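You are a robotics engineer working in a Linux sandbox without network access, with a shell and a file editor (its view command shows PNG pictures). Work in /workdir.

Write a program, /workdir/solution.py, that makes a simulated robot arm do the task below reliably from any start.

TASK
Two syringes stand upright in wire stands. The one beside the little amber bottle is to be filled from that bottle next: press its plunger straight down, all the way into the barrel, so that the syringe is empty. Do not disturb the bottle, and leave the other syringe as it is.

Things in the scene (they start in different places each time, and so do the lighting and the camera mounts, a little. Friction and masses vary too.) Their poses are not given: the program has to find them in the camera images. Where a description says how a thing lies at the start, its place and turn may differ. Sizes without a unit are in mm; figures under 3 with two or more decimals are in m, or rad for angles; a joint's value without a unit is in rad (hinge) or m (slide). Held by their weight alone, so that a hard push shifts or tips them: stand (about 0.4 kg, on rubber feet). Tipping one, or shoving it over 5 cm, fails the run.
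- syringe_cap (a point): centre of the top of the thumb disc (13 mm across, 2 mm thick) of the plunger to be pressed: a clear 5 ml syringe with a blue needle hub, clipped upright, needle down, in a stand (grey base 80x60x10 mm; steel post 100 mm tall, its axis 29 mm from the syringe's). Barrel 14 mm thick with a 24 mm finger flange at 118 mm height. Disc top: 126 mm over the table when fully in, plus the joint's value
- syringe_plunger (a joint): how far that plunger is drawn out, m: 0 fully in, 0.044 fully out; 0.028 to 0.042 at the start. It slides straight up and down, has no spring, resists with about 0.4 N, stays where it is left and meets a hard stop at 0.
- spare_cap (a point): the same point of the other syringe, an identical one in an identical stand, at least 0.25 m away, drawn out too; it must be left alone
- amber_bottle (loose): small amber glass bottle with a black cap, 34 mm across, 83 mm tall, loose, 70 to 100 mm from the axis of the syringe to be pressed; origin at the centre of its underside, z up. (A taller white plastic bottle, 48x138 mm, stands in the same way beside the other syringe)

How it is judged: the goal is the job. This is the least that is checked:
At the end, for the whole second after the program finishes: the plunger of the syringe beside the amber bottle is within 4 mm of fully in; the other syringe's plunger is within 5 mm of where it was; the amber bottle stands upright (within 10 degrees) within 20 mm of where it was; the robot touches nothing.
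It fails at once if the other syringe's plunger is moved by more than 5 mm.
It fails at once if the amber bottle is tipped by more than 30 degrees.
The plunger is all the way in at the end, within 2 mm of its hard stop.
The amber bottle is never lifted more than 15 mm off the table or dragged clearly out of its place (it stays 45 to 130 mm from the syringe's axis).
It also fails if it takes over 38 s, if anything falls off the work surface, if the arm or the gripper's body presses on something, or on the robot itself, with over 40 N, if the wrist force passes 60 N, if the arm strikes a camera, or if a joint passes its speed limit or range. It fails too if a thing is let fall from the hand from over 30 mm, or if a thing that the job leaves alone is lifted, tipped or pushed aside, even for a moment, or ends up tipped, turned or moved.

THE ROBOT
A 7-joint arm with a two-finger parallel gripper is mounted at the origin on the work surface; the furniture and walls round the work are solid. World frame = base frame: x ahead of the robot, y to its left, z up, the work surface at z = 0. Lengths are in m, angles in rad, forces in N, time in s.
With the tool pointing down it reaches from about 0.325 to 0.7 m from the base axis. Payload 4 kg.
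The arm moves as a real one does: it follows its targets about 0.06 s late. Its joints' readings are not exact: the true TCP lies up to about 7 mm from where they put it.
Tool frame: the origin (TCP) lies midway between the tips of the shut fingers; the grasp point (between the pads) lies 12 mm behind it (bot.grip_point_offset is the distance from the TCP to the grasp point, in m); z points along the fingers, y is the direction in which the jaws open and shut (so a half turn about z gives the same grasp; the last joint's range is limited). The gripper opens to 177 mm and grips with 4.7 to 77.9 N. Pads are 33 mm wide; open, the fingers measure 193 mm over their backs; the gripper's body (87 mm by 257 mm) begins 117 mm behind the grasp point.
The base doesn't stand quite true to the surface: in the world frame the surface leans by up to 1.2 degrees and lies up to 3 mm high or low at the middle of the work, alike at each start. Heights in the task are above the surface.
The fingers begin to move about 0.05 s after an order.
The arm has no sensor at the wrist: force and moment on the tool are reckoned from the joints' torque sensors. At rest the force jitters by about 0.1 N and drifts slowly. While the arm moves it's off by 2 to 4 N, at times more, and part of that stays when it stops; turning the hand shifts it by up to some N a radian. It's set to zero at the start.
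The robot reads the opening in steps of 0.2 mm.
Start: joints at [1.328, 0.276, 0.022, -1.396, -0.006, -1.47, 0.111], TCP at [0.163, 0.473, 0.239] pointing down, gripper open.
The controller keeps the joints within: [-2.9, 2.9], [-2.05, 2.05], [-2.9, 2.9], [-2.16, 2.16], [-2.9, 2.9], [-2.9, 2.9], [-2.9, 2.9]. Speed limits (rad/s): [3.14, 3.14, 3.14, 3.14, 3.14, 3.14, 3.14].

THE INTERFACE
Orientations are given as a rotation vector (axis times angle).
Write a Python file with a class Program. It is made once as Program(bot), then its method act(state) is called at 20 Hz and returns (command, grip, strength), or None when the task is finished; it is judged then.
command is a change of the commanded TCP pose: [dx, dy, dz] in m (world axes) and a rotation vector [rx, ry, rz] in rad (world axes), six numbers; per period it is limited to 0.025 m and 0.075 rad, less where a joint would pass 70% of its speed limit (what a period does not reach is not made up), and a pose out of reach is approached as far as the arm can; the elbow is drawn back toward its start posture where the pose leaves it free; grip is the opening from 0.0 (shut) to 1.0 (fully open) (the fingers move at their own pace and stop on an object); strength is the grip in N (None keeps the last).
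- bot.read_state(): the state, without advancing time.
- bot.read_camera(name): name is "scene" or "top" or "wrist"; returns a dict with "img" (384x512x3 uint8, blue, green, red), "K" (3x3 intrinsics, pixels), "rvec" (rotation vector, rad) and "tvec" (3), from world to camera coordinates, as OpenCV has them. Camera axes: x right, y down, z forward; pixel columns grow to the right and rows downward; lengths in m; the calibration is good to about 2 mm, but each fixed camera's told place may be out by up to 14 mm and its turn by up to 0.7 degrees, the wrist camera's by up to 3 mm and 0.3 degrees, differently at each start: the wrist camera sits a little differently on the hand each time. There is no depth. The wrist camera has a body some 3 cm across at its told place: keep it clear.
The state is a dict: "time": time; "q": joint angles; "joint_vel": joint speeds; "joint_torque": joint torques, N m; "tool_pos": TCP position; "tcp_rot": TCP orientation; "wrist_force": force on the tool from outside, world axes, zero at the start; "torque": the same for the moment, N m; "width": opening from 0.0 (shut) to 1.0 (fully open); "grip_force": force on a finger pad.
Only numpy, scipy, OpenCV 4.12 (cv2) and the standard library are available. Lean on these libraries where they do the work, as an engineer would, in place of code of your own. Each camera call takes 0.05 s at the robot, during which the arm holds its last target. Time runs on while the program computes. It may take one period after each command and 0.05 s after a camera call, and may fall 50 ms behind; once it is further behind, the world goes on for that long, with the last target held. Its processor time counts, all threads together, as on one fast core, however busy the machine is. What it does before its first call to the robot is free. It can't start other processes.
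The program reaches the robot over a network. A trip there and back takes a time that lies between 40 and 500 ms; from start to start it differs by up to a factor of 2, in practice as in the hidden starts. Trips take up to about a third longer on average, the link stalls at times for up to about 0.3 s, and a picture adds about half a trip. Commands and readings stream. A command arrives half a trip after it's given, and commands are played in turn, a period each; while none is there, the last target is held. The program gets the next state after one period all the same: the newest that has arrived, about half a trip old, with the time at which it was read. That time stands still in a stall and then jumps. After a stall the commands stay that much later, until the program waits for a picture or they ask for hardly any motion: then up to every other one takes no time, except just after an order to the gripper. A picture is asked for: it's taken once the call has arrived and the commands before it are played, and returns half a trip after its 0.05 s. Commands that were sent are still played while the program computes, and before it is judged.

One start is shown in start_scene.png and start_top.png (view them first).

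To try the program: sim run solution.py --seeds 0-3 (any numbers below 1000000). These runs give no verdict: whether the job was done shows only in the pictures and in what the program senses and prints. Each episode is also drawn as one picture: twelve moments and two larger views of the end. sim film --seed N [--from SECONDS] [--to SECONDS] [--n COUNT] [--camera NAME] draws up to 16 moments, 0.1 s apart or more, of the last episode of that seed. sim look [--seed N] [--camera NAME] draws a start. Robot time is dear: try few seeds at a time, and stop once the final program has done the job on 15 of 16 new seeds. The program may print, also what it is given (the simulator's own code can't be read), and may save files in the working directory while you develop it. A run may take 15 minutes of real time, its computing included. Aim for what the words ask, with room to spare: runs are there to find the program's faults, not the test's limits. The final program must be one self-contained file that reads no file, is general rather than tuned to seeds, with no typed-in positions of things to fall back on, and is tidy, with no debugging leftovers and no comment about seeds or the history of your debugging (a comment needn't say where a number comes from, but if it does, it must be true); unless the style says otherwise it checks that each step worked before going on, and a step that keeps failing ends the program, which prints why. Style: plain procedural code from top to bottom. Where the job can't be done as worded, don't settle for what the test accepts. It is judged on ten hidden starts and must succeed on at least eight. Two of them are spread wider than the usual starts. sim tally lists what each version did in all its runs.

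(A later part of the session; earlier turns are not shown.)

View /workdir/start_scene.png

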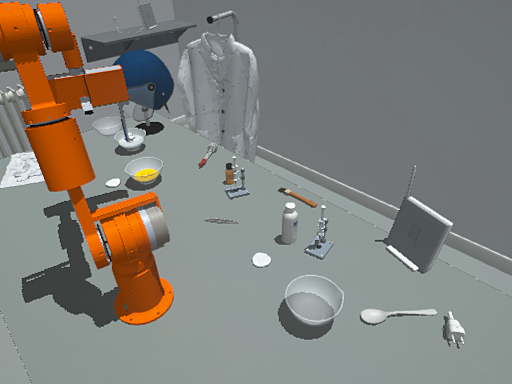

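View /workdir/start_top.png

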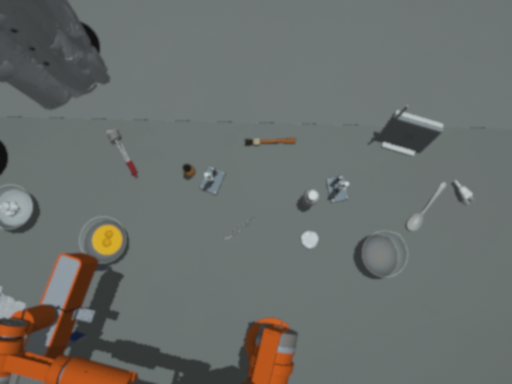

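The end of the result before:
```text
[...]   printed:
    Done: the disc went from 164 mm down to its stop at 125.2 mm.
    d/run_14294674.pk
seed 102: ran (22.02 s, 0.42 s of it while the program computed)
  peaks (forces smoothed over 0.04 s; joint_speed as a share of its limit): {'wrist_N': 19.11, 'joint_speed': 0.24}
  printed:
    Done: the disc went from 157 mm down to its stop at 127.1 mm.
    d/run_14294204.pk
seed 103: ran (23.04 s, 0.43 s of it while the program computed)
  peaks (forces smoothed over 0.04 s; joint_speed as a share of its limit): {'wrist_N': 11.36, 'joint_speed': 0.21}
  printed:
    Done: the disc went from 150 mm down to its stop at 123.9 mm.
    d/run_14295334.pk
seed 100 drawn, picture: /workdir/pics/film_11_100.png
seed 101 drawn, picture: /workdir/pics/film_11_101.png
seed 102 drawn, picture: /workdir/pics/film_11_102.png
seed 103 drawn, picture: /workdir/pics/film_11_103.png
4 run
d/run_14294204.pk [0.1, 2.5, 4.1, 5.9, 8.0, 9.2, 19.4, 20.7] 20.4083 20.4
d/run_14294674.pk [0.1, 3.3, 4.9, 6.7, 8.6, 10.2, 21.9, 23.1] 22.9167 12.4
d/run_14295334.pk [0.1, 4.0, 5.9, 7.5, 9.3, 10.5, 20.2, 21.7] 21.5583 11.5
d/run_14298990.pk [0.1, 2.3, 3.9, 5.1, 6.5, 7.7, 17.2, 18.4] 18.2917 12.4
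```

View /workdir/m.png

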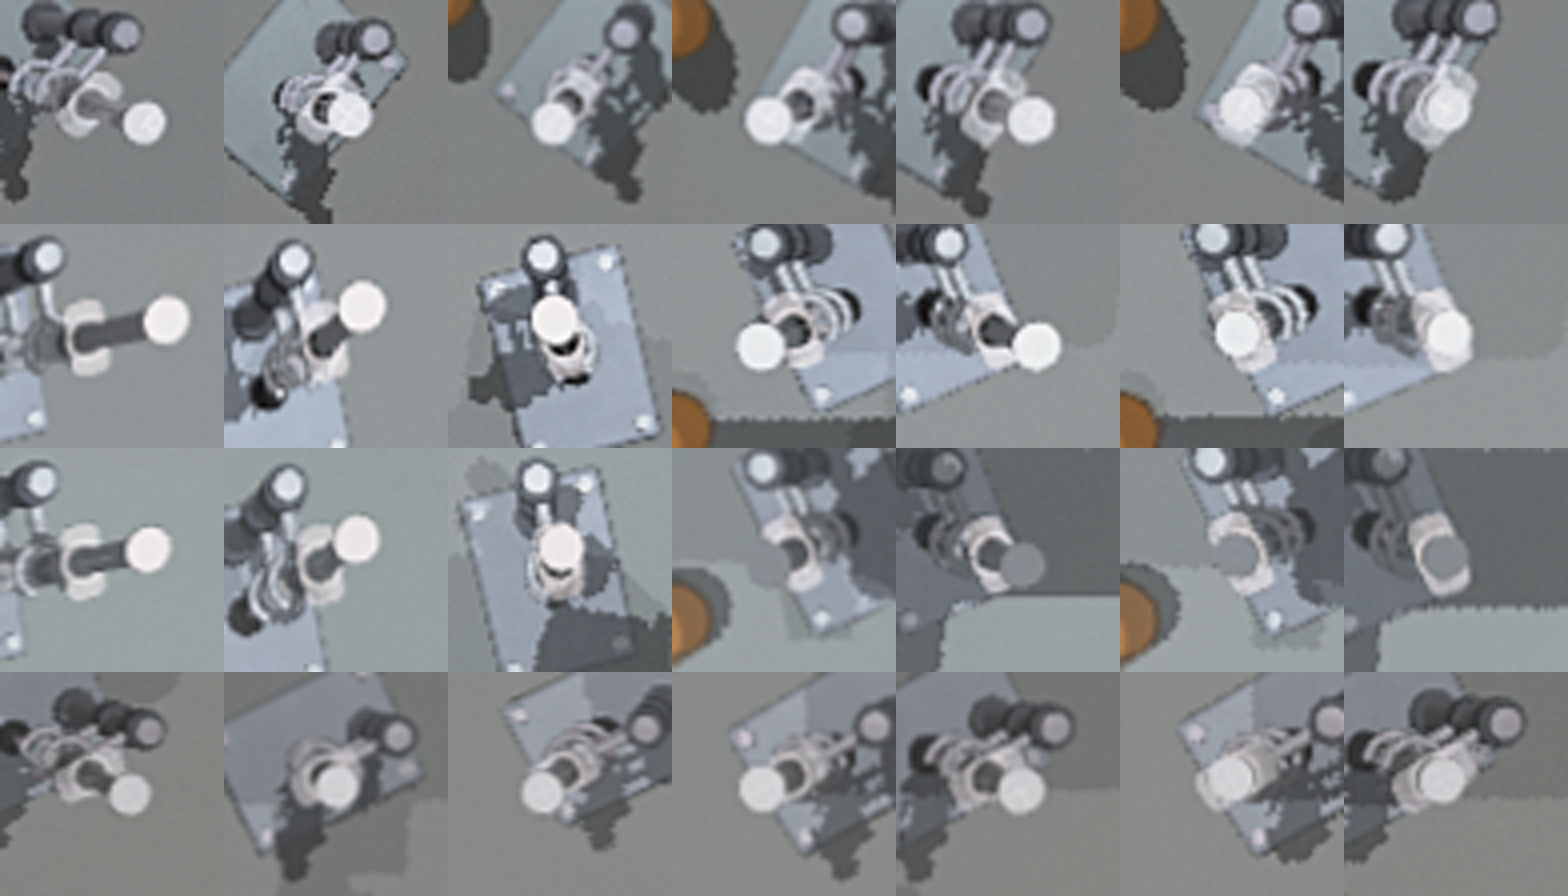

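```bash
cd /workdir; python3 - <<'E'
import pickle,glob,os,numpy as np,solution as S
np.set_printoptions(precision=1, suppress=True)
for f in sorted(glob.glob('d/run_*'),key=os.path.getmtime)[-8:]:
    P,L=pickle.load(open(f,'rb')); V=[p[1] for p in P[1:]]
    cap=S.find_cap(V[:3],S.bottle_guesses(P[0][1])[0]); d,ft=S.best_disc(V[:5],cap)
    a,fa=S.find_circle(V[3:5],d,(.022,.036),(.088,.106),.004,True); b,fb=S.find_circle(V[-2:],d,(.022,.036),(.088,.106),.004,True)
    c1=S.find_cap(V[3:5],cap); c2=S.find_cap(V[-2:],cap)
    low=min(s['tool_pos'][2] for s,_ in L)
    print('post shift mm',(b-a)*1e3,fa,fb,'stop above post top',round((low-a[2])*1e3,1),'cap shift',None if c1 is None or c2 is None else (c2-c1)[:2]*1e3)
E
cat solution.py
```

```text
post shift mm [0. 0. 0.] [0.8 0.8] [0.8 0.7] stop above post top 30.2 cap shift [0. 0.]
post shift mm [-0.7  0.   3. ] [0.8 0.6] [0.8 0.8] stop above post top 33.6 cap shift None
post shift mm [ 0.  -0.7  0. ] [0.7 0.8] [0.8 0.7] stop above post top 29.5 cap shift [ 0.7 -1.4]
post shift mm [ 0.  -0.7  0. ] [0.8 0.7] [0.8 0.7] stop above post top 29.4 cap shift [0.7 0. ]
post shift mm [0. 0. 0.] [0.8 0.8] [0.8 0.7] stop above post top 33.1 cap shift [0. 0.]
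post shift mm [-0.7  0.   3. ] [0.8 0.8] [0.7 0.7] stop above post top 31.2 cap shift [0. 0.]
post shift mm [0. 0. 0.] [0.8 0.7] [0.8 0.7] stop above post top 30.8 cap shift [0. 0.]
post shift mm [ 0.  -0.7  0. ] [0.8 0.7] [0.7 0.8] stop above post top 31.2 cap shift [0. 0.]
"""Empty the syringe that stands beside the amber bottle.

The top camera finds the bottle roughly. Wrist pictures from several places
give the bottle's cap and the plunger's thumb disc in 3D. The shut fingertips
then press the disc down until the hard stop is felt, and a last look checks
that the disc no longer stands out.
"""
import cv2
import numpy as np
from scipy.spatial.transform import Rotation

PERIOD = 0.05
SHUT = 0.0
GRIP_N = 20.0

# The things, in m.
DISC_RADIUS = 0.0065
DISC_HEIGHT_IN = 0.126
DRAWN_OUT = (0.028, 0.042)
HEIGHT_DOUBT = 0.015  # the table's lean and the arm's and camera's errors together
CAP_RADIUS = 0.013
BOTTLE_HEIGHT = 0.083
BOTTLE_TO_SYRINGE = (0.070, 0.100)

# Moving and pressing, in m, s and N.
REACH = (0.335, 0.68)
HOVER = 0.012
FREE_TRAVEL = 0.018  # the plunger surely goes this far before its stop
PRESS_SPEED = 0.015
FEEL_SPEED = 0.007
UNLOAD_SPEED = 0.01
MAX_LEAD = 0.0035  # the target never runs further ahead of the hand, which bounds the force
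STOP_FORCE = 7.0
HOLD_TIME = 0.27
STOP_TOLERANCE = 0.01
PRESS_TIME = 12.0
LAST_SEARCH_TIME = 12.0  # a search or a press begun later than these might not end in time
LAST_PRESS_TIME = 25.0

# Where the hand goes to look at a thing: (outward, leftward) from it, and how high.
SURVEY_PLACES = [(-0.06, 0.06), (-0.09, -0.03), (-0.06, -0.12)]
CLOSE_PLACES = [(-0.04, -0.085), (-0.04, 0.055)]
EXTRA_PLACES = [(-0.12, 0.10), (-0.14, -0.04), (0.0, -0.13)]
SURVEY_HEIGHT = 0.25
CLOSE_HEIGHT = 0.225
CHECK_HEIGHT = 0.2

MAP_STEP = 0.0007  # m per pixel of a picture redrawn as seen from straight above
GOOD_FIT = 0.45  # a view shows a circle if it fits at least this well


class Failure(Exception):
    """A step did not work; the text says why."""


# ---------------------------------------------------------------- vision

def camera_pose(view):
    """World-to-camera rotation, and the camera's place in the world."""
    rot = Rotation.from_rotvec(np.ravel(view["rvec"])).as_matrix()
    return rot, -rot.T @ np.ravel(view["tvec"])


def pixel_on_level(view, pixel, height):
    """The point at the given height that a pixel shows."""
    rot, eye = camera_pose(view)
    ray = rot.T @ np.linalg.solve(view["K"], [pixel[0], pixel[1], 1.0])
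    return eye + ray * (height - eye[2]) / ray[2]


def project(view, point):
    rot, eye = camera_pose(view)
    pixel = view["K"] @ rot @ (point - eye)
    return pixel[:2] / pixel[2]


def balanced(image):
    """The picture scaled so that its median colour, the grey table, is 1."""
    return image.astype(np.float32) / np.median(image[::4, ::4].reshape(-1, 3), axis=0).astype(np.float32)


def amber_mask(colours):
    blue, green, red = cv2.split(colours)
    spread = red - blue
    return (spread > 0.35 * red) & (red > 0.4) & (green - blue > 0.2 * spread) & (green - blue < 0.75 * spread)


def bottle_guesses(view):
    """Places within reach where the top camera sees amber beside black, best first."""
    colours = balanced(view["img"])
    amber = amber_mask(colours).astype(np.float32)
    near = cv2.GaussianBlur(amber, (0, 0), 3)
    around = cv2.blur(amber, (41, 41))
    darkest = cv2.erode(cv2.blur(colours, (3, 3)).max(axis=2), np.ones((9, 9), np.uint8))
    score = np.maximum(near - 2 * around, 0) * np.maximum(0.7 - darkest, 0)
    rows, cols = np.nonzero((score == cv2.dilate(score, np.ones((15, 15), np.uint8))) & (score > 0.01))
    order = np.argsort(-score[rows, cols])
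    places = [pixel_on_level(view, (cols[i], rows[i]), BOTTLE_HEIGHT / 2) for i in order]
    return [p for p in places if p[0] > 0 and 0.22 < np.hypot(p[0], p[1]) < 0.82]


def level_to_image(view, corner, height):
    """Homography from a map of the level at this height to the view's pixels."""
    rot, eye = camera_pose(view)
    axes = np.column_stack([[MAP_STEP, 0, 0], [0, MAP_STEP, 0], np.r_[corner, height] - eye])
    return view["K"] @ rot @ axes


def roundness_map(view, corner, size, height, radius, bright):
    """How well a level circle of this radius fits round each map pixel, up to 1."""
    grey = np.log(view["img"].astype(np.float32).mean(axis=2) + 10)
    level = cv2.warpPerspective(grey, level_to_image(view, corner, height), (size, size),
                                flags=cv2.INTER_CUBIC | cv2.WARP_INVERSE_MAP, borderMode=cv2.BORDER_REPLICATE)
    gx = cv2.Sobel(level, cv2.CV_32F, 1, 0, scale=1 / 8)
    gy = cv2.Sobel(level, cv2.CV_32F, 0, 1, scale=1 / 8)
    softened = np.hypot(gx, gy) + 0.02
    pixels = radius / MAP_STEP
    half = int(pixels) + 4
    y, x = np.mgrid[-half:half + 1, -half:half + 1].astype(np.float32)
    distance = np.maximum(np.hypot(x, y), 1)
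    ring = np.exp(-0.5 * ((distance - pixels) / 0.8) ** 2)
    ring /= ring.sum() * distance
    outward = cv2.filter2D(gx / softened, -1, ring * x) + cv2.filter2D(gy / softened, -1, ring * y)
    return -outward if bright else outward


def find_circle(views, around, spacing, heights, radius, bright):
    """The level circle that the views agree on best: its centre and each view's fit.

    It is sought between the two heights, at a distance from `around` within `spacing`.
    """
    margin = spacing[1] + 0.025
    corner = around[:2] - margin
    size = int(2 * margin / MAP_STEP)
    middle = np.mean(heights)
    maps = [roundness_map(v, corner, size, middle, radius, bright) for v in views]
    to_map = [np.linalg.inv(level_to_image(v, corner, middle)) for v in views]
    distance = np.hypot(*(np.mgrid[:size, :size] * MAP_STEP - margin))
    allowed = ((distance >= spacing[0]) & (distance <= spacing[1])).astype(np.uint8)
    best_score, centre, fits = -np.inf, None, None
    for height in np.arange(heights[0], heights[1], 0.001):
        layers = []
        for view, fit, back in zip(views, maps, to_map):
            warp = back @ level_to_image(view, corner, height)
            layers.append(cv2.warpAffine(fit, warp[:2] / warp[2, 2], (size, size),
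                                         flags=cv2.INTER_LINEAR | cv2.WARP_INVERSE_MAP))
        _, score, _, (col, row) = cv2.minMaxLoc(sum(layers), allowed)
        if score > best_score:
            best_score = score
            centre = np.r_[corner + MAP_STEP * np.array([col, row]), height]
            fits = np.array([layer[row, col] for layer in layers])
    return centre, fits


def good_views(fits):
    return np.count_nonzero(fits > GOOD_FIT)


def amber_beside(view, cap):
    """Whether the view shows amber glass round the cap."""
    centre = project(view, np.r_[cap[:2], cap[2] / 2])
    patch = cv2.getRectSubPix(balanced(view["img"]), (31, 31), tuple(centre))
    return amber_mask(patch).sum() > 20


def find_cap(views, around):
    """The black cap of the amber bottle near the given place, or None."""
    heights = (BOTTLE_HEIGHT - 0.03, BOTTLE_HEIGHT + 0.01)
    cap, fits = find_circle(views, around, (0, 0.05), heights, CAP_RADIUS, bright=False)
    return cap if good_views(fits) >= 2 and any(amber_beside(view, cap) for view in views) else None


def best_disc(views, cap):
    """The likeliest drawn-out thumb disc beside the bottle, and each view's fit."""
    spacing = (BOTTLE_TO_SYRINGE[0] - 0.01, BOTTLE_TO_SYRINGE[1] + 0.01)
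    heights = (DISC_HEIGHT_IN + DRAWN_OUT[0] - HEIGHT_DOUBT, DISC_HEIGHT_IN + DRAWN_OUT[1] + HEIGHT_DOUBT)
    return find_circle(views, cap, spacing, heights, DISC_RADIUS, bright=True)


def disc_still_up(views, disc):
    """Where the disc is if it still stands clear of the flange, or None.

    A disc that is down blends in with the flange, so only a raised one can be measured.
    """
    heights = (DISC_HEIGHT_IN + 0.01, disc[2] + 0.005)
    place, fits = find_circle(views, disc, (0, 0.008), heights, DISC_RADIUS, bright=True)
    return place if good_views(fits) == len(views) else None


# ---------------------------------------------------------------- motion

def order(shift=(0, 0, 0), turn=(0, 0, 0)):
    return np.r_[shift, turn], SHUT, GRIP_N


def pointing_down(place):
    """Tool pointing down, its x axis (the camera's side) facing away from the base."""
    return Rotation.from_euler("xz", [np.pi, np.arctan2(place[1], place[0])])


def cylindrical(point):
    return np.array([np.hypot(point[0], point[1]), np.arctan2(point[1], point[0]), point[2]])


def wait(seconds):
    for _ in range(round(seconds / PERIOD)):
        yield order()


def move(bot, goal, attitude, speed=0.3):
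    """Go smoothly to a pose, on an arc round the base, and wait until the hand rests there."""
    state = bot.read_state()
    start = state["tool_pos"]
    turn = (attitude * Rotation.from_rotvec(state["tcp_rot"]).inv()).as_rotvec()
    seconds = 0.3 + max(np.linalg.norm(goal - start) / speed, np.linalg.norm(turn) / 0.7)
    progress = (1 - np.cos(np.linspace(0, np.pi, int(seconds / PERIOD) + 1))) / 2
    radius, angle, height = (cylindrical(start) + np.outer(progress, cylindrical(goal) - cylindrical(start))).T
    path = np.column_stack([radius * np.cos(angle), radius * np.sin(angle), height])
    for shift, part in zip(np.diff(path, axis=0), np.diff(progress)):
        yield order(shift, turn * part)
    earlier = bot.read_state()
    for _ in range(12):
        yield from wait(0.15)
        state = bot.read_state()
        fresh = state["time"] - earlier["time"] > 0.1
        still = np.linalg.norm(state["tool_pos"] - earlier["tool_pos"]) < 0.0007
        if fresh and still and np.linalg.norm(goal - state["tool_pos"]) < 0.015:
            return
        earlier = state
    raise Failure(f"the hand did not come to rest at {np.round(goal, 3)}")


def look_from(bot, target, places, height):
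    """Wrist pictures of the target, one from each of the places."""
    attitude = pointing_down(target)
    views = []
    for outward, leftward in places:
        place = (target + attitude.apply([outward, -leftward, 0]))[:2]
        place *= np.clip(np.linalg.norm(place), *REACH) / np.linalg.norm(place)
        yield from move(bot, np.r_[place, height], attitude)
        views.append(bot.read_camera("wrist"))
    return views


# ---------------------------------------------------------------- the steps

def find_bottle(bot):
    """The amber bottle's cap, and the wrist pictures that show it."""
    for guess in bottle_guesses(bot.read_camera("top")):
        if bot.read_state()["time"] > LAST_SEARCH_TIME:
            break
        views = yield from look_from(bot, guess, SURVEY_PLACES, SURVEY_HEIGHT)
        cap = find_cap(views, guess)
        if cap is not None:
            return cap, views
    raise Failure("the amber bottle was not found")


def find_disc(bot, cap, views):
    """The centre of the thumb disc's top; more pictures are taken until three agree on it."""
    disc, _ = best_disc(views, cap)
    for places in (CLOSE_PLACES, EXTRA_PLACES):
        views = views + (yield from look_from(bot, disc, places, CLOSE_HEIGHT))
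        disc, fits = best_disc(views, cap)
        if good_views(fits) >= 3:
            return disc
    raise Failure("no plunger was found beside the amber bottle")


def hover_over(bot, disc):
    """Line the shut fingertips up just above the disc."""
    attitude = pointing_down(disc)
    yield from move(bot, disc + [0, 0, 2 * HOVER], attitude, speed=0.15)
    for _ in range(3):
        yield from move(bot, disc + [0, 0, HOVER], attitude, speed=0.15)
        state = bot.read_state()
        if np.linalg.norm((state["tool_pos"] - disc)[:2]) < 0.0015 and state["width"] < 0.02:
            return
    raise Failure("the shut fingertips could not be lined up with the thumb disc")


def press(bot, disc):
    """Push straight down until the hand is held up. Returns that height, or None if it never is."""
    state = bot.read_state()
    rest_force = state["wrist_force"][2]
    target = state["tool_pos"][2]
    deadline = state["time"] + PRESS_TIME
    held = 0
    while target > DISC_HEIGHT_IN - HEIGHT_DOUBT and state["time"] < deadline:
        lead = state["tool_pos"][2] - target
        blocked = state["wrist_force"][2] - rest_force > STOP_FORCE and lead > 0.0008
        held = held + 1 if blocked else 0
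        if held * PERIOD > HOLD_TIME:
            return state["tool_pos"][2]
        speed = PRESS_SPEED if target > disc[2] - FREE_TRAVEL else FEEL_SPEED
        step = 0.0 if blocked else np.clip(MAX_LEAD - lead, 0, speed * PERIOD)
        target -= step
        yield order((0, 0, -step))
        state = bot.read_state()
    return None


def lift_off(bot, disc):
    """Take the load off slowly, so that the fingertips do not drag the disc, then rise."""
    for _ in range(round(2 * MAX_LEAD / (UNLOAD_SPEED * PERIOD))):
        yield order((0, 0, UNLOAD_SPEED * PERIOD))
    yield from wait(0.2)
    yield from move(bot, np.r_[disc[:2], CHECK_HEIGHT], pointing_down(disc), speed=0.12)


def job(bot):
    cap, views = yield from find_bottle(bot)
    disc = yield from find_disc(bot, cap, views)
    while True:
        yield from hover_over(bot, disc)
        stop = yield from press(bot, disc)
        yield from lift_off(bot, disc)
        views = yield from look_from(bot, disc, CLOSE_PLACES, CHECK_HEIGHT)
        raised = disc_still_up(views, disc)
        if raised is not None:
            disc, trouble = raised, "the plunger still stands out after pressing"
        elif stop is None:
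            trouble = "the plunger's hard stop was not felt"
        elif abs(stop - DISC_HEIGHT_IN) > STOP_TOLERANCE:
            trouble = f"the hand was held up at {stop * 1000:.0f} mm, not at the plunger's hard stop"
        else:
            print(f"Done: the disc went from {disc[2] * 1000:.0f} mm down to its stop at {stop * 1000:.1f} mm.")
            return
        if bot.read_state()["time"] > LAST_PRESS_TIME:
            raise Failure(trouble)


class Program:
    def __init__(self, bot):
        self.steps = job(bot)

    def act(self, state):
        try:
            return next(self.steps, None)
        except Failure as failure:
            print(f"Stopped: {failure}.")
            return None
```

```bash
cd /workdir; python3 - <<'E'
s=open('solution.py').read()
def rep(a,b):
    global s
    assert s.count(a)==1,a
    s=s.replace(a,b)
rep("    order = np.argsort","    ranking = np.argsort"); rep("for i in order]","for i in ranking]")
rep("    earlier = bot.read_state()\n","    tolerance = np.clip(0.3 * np.linalg.norm(goal - start), 0.003, 0.015)\n    earlier = bot.read_state()\n")
rep('state["tool_pos"]) < 0.015:','state["tool_pos"]) < tolerance:')
rep('''        blocked = state["wrist_force"][2] - rest_force > STOP_FORCE and lead > 0.0008
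''','''        force = state["wrist_force"][2] - rest_force
        blocked = force > 2 * STOP_FORCE or (force > STOP_FORCE and lead > 0.0008)
''')
open('solution.py','w').write(s)
E
sim run solution.py --seeds 200-207
```

```text
seed 200: ran (22.04 s, 0.34 s of it while the program computed)
  peaks (forces smoothed over 0.04 s; joint_speed as a share of its limit): {'wrist_N': 9.85, 'joint_speed': 0.19}
  printed:
    Done: the disc went from 155 mm down to its stop at 127.4 mm.
seed 201: ran (21.09 s, 0.33 s of it while the program computed)
  peaks (forces smoothed over 0.04 s; joint_speed as a share of its limit): {'wrist_N': 9.0, 'joint_speed': 0.19}
  printed:
    Done: the disc went from 150 mm down to its stop at 127.1 mm.
seed 202: ran (21.92 s, 0.33 s of it while the program computed)
  peaks (forces smoothed over 0.04 s; joint_speed as a share of its limit): {'wrist_N': 12.87, 'joint_speed': 0.2}
  printed:
    Done: the disc went from 157 mm down to its stop at 127.0 mm.
seed 203: ran (20.92 s, 0.33 s of it while the program computed)
  peaks (forces smoothed over 0.04 s; joint_speed as a share of its limit): {'wrist_N': 12.17, 'joint_speed': 0.28}
  printed:
    Done: the disc went from 155 mm down to its stop at 126.4 mm.
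seed 204: ran (22.21 s, 0.38 s of it while the program computed)
  peaks (forces smoothed over 0.04 s; joint_speed as a share of its limit): {'wrist_N': 9.65, 'joint_speed': 0.28}
  printed:
    Done: the disc went from 161 mm down to its stop at 127.3 mm.
seed 205: ran (21.64 s, 0.34 s of it while the program computed)
  peaks (forces smoothed over 0.04 s; joint_speed as a share of its limit): {'wrist_N': 10.6, 'joint_speed': 0.29}
  printed:
    Done: the disc went from 153 mm down to its stop at 126.9 mm.
seed 206: ran (21.69 s, 0.33 s of it while the program computed)
  peaks (forces smoothed over 0.04 s; joint_speed as a share of its limit): {'wrist_N': 12.58, 'joint_speed': 0.22}
  printed:
    Done: the disc went from 158 mm down to its stop at 126.2 mm.
seed 207: ran (19.96 s, 0.36 s of it while the program computed)
  peaks (forces smoothed over 0.04 s; joint_speed as a share of its limit): {'wrist_N': 11.52, 'joint_speed': 0.21}
  printed:
    Done: the disc went from 152 mm down to its stop at 127.1 mm.
seed 200 drawn, picture: /workdir/pics/film_19_200.png
seed 201 drawn, picture: /workdir/pics/film_19_201.png
seed 202 drawn, picture: /workdir/pics/film_19_202.png
seed 203 drawn, picture: /workdir/pics/film_19_203.png
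seed 204 drawn, picture: /workdir/pics/film_19_204.png
seed 205 drawn, picture: /workdir/pics/film_19_205.png
seed 206 drawn, picture: /workdir/pics/film_19_206.png
seed 207 drawn, picture: /workdir/pics/film_19_207.png
8 run
```

```bash
cd /workdir; sim run solution.py --seeds 208-215 | grep -v drawn; python3 -c "
import cv2,numpy as np,glob
for k,a in enumerate((200,208)):
  I=[cv2.imread(glob.glob(f'pics/film_*_{s}.png')[0])[675:1035,100:520] for s in range(a,a+8)]
  cv2.imwrite(f'e{k}.png',np.vstack([np.hstack(I[:4]),np.hstack(I[4:])]))
"; sim tally
```

View /workdir/e0.png

View /workdir/e1.png

```text
seed 208: ran (21.92 s, 0.33 s of it while the program computed)
  peaks (forces smoothed over 0.04 s; joint_speed as a share of its limit): {'wrist_N': 7.0, 'joint_speed': 0.21}
  printed:
    Done: the disc went from 162 mm down to its stop at 127.1 mm.
seed 209: ran (22.57 s, 0.33 s of it while the program computed)
  peaks (forces smoothed over 0.04 s; joint_speed as a share of its limit): {'wrist_N': 18.19, 'joint_speed': 0.22}
  printed:
    Done: the disc went from 161 mm down to its stop at 125.2 mm.
seed 210: ran (22.69 s, 0.33 s of it while the program computed)
  peaks (forces smoothed over 0.04 s; joint_speed as a share of its limit): {'wrist_N': 12.04, 'joint_speed': 0.25}
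  printed:
    Done: the disc went from 151 mm down to its stop at 125.0 mm.
seed 211: ran (21.58 s, 0.33 s of it while the program computed)
  peaks (forces smoothed over 0.04 s; joint_speed as a share of its limit): {'wrist_N': 14.13, 'joint_speed': 0.23}
  printed:
    Done: the disc went from 165 mm down to its stop at 127.6 mm.
seed 212: ran (24.25 s, 0.33 s of it while the program computed)
  peaks (forces smoothed over 0.04 s; joint_speed as a share of its limit): {'wrist_N': 17.36, 'joint_speed': 0.2}
  printed:
    Done: the disc went from 161 mm down to its stop at 124.0 mm.
seed 213: ran (22.37 s, 0.33 s of it while the program computed)
  peaks (forces smoothed over 0.04 s; joint_speed as a share of its limit): {'wrist_N': 12.79, 'joint_speed': 0.21}
  printed:
    Done: the disc went from 155 mm down to its stop at 125.4 mm.
seed 214: ran (29.37 s, 0.68 s of it while the program computed)
  peaks (forces smoothed over 0.04 s; joint_speed as a share of its limit): {'wrist_N': 17.06, 'joint_speed': 0.29}
  printed:
    Done: the disc went from 165 mm down to its stop at 126.0 mm.
seed 215: ran (21.42 s, 0.33 s of it while the program computed)
  peaks (forces smoothed over 0.04 s; joint_speed as a share of its limit): {'wrist_N': 16.22, 'joint_speed': 0.2}
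  printed:
    Done: the disc went from 154 mm down to its stop at 126.5 mm.
8 run
version 1, probe.py: 1 runs, on seeds 2; peak wrist force 5 N, highest fall 0 mm, largest shift of a thing to be left alone 0 mm
version 2, dev.py: 1 runs, on seeds 11; peak wrist force 2 N, highest fall 0 mm, largest shift of a thing to be left alone 0 mm
version 3, dev.py: 1 runs, on seeds 11; peak wrist force 11 N, highest fall 0 mm, largest shift of a thing to be left alone 0 mm
version 4, dev.py: 4 runs, on seeds 23,25,28,37; peak wrist force 15 N, highest fall 0 mm, largest shift of a thing to be left alone 0 mm
version 5, dev.py: 4 runs, on seeds 100-103; peak wrist force 19 N, highest fall 0 mm, largest shift of a thing to be left alone 0 mm
version 6, solution.py as it stands: 16 runs, on seeds 200-215; peak wrist force 18 N, highest fall 0 mm, largest shift of a thing to be left alone 0 mm
```

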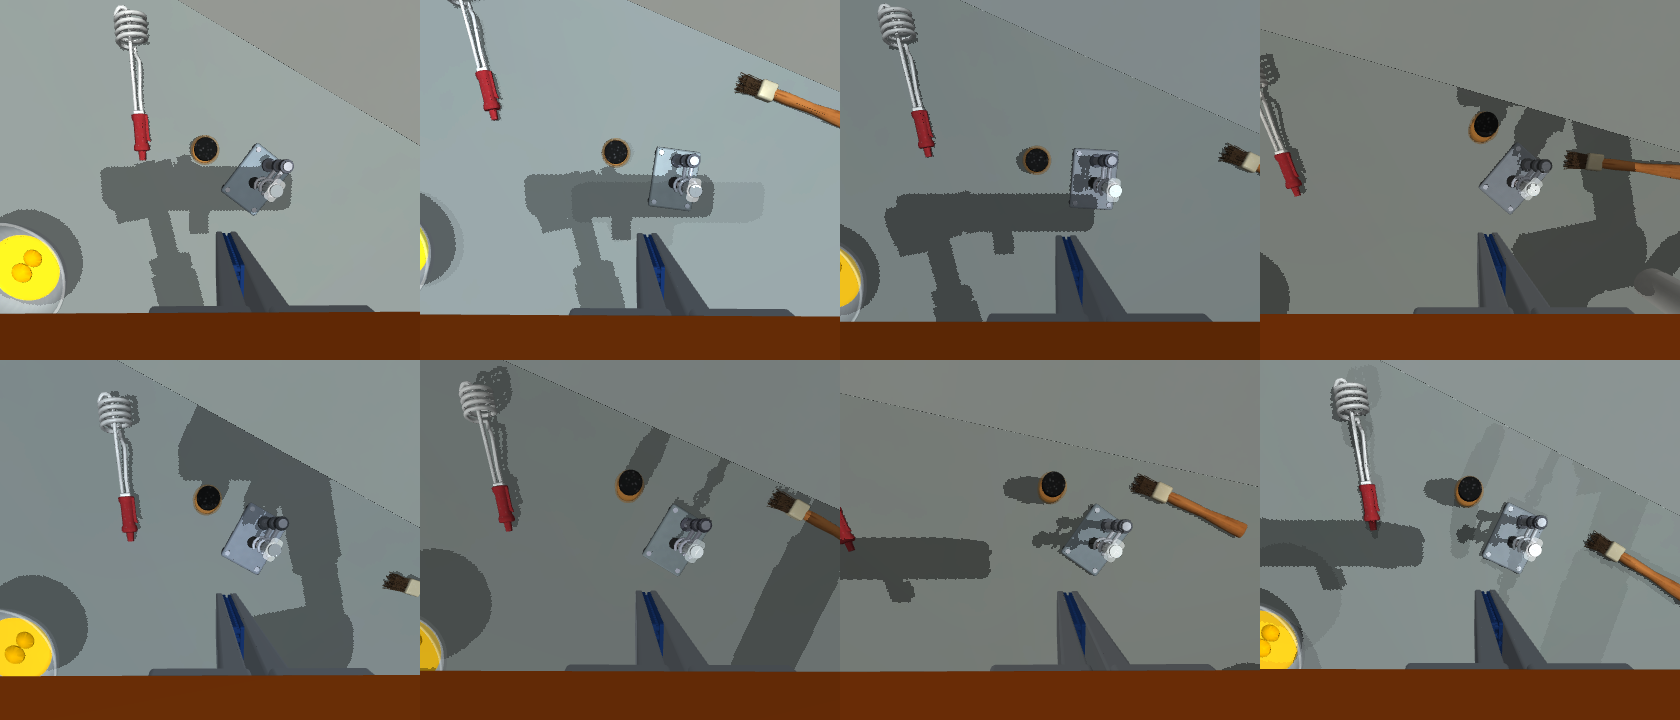

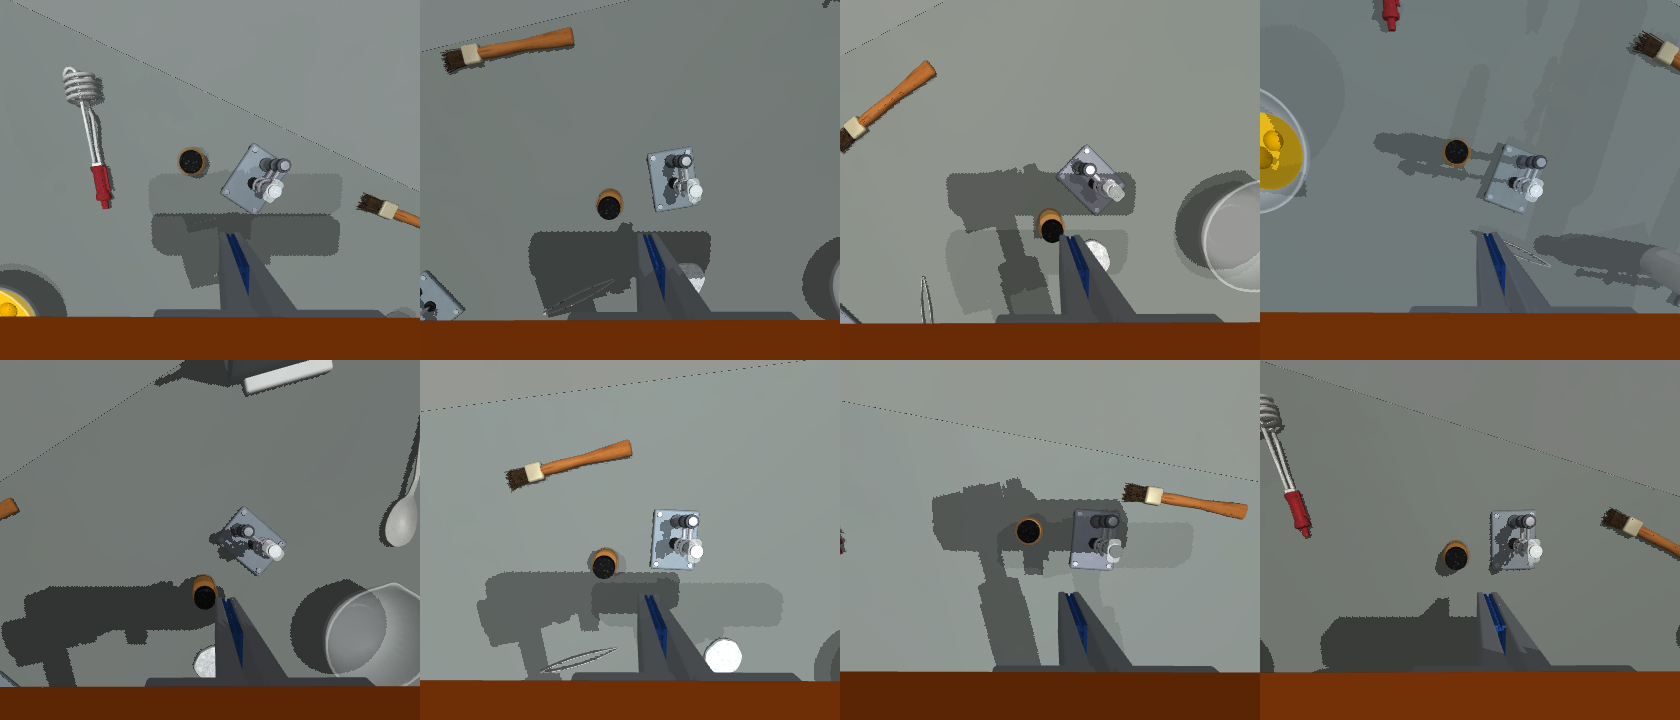

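```bash
cd /workdir; sim film --seed 214 --from 2 --to 20 --n 16 --camera wrist | tee /tmp/o; cp $(grep -o '/workdir/[^ ]*png' /tmp/o) m.png
```

View /workdir/m.png

```text
picture: /workdir/pics/part_0_214.png
```

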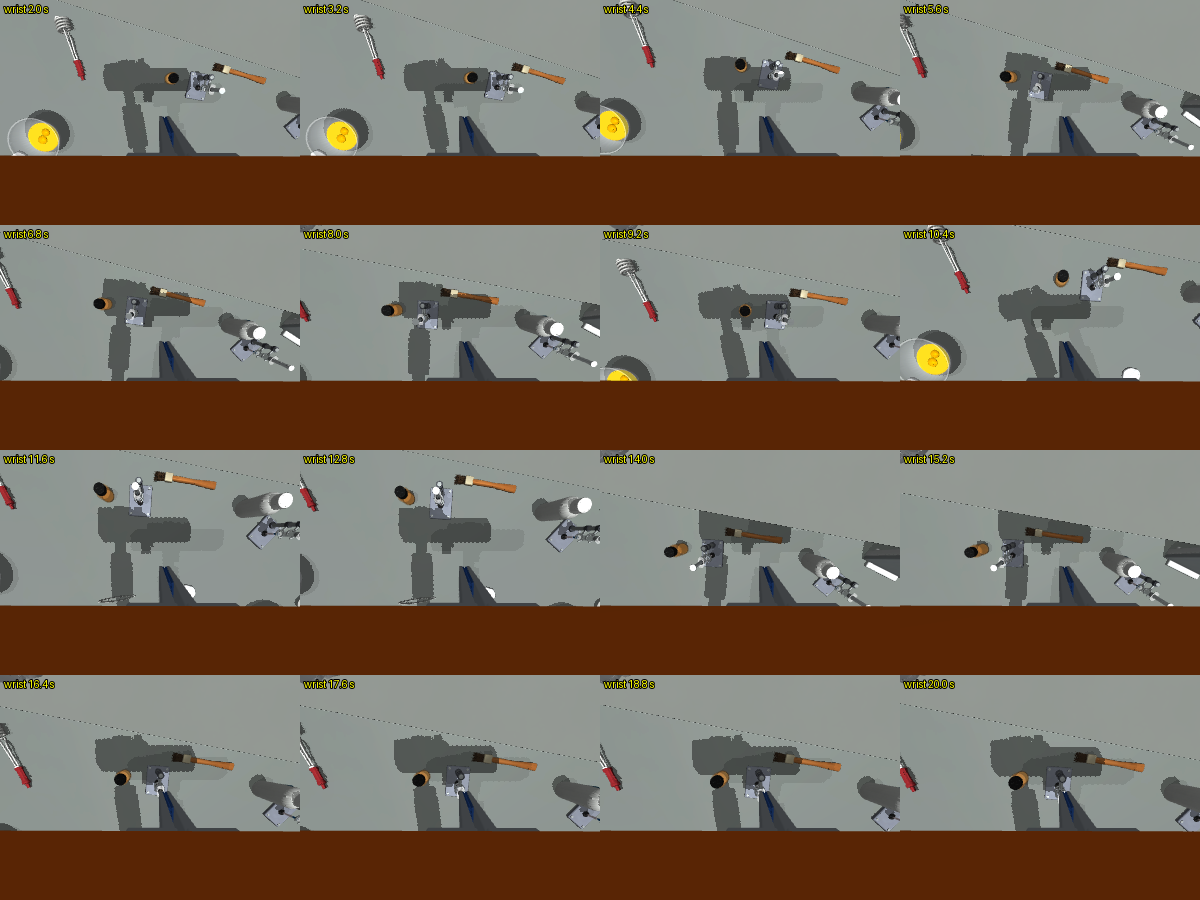

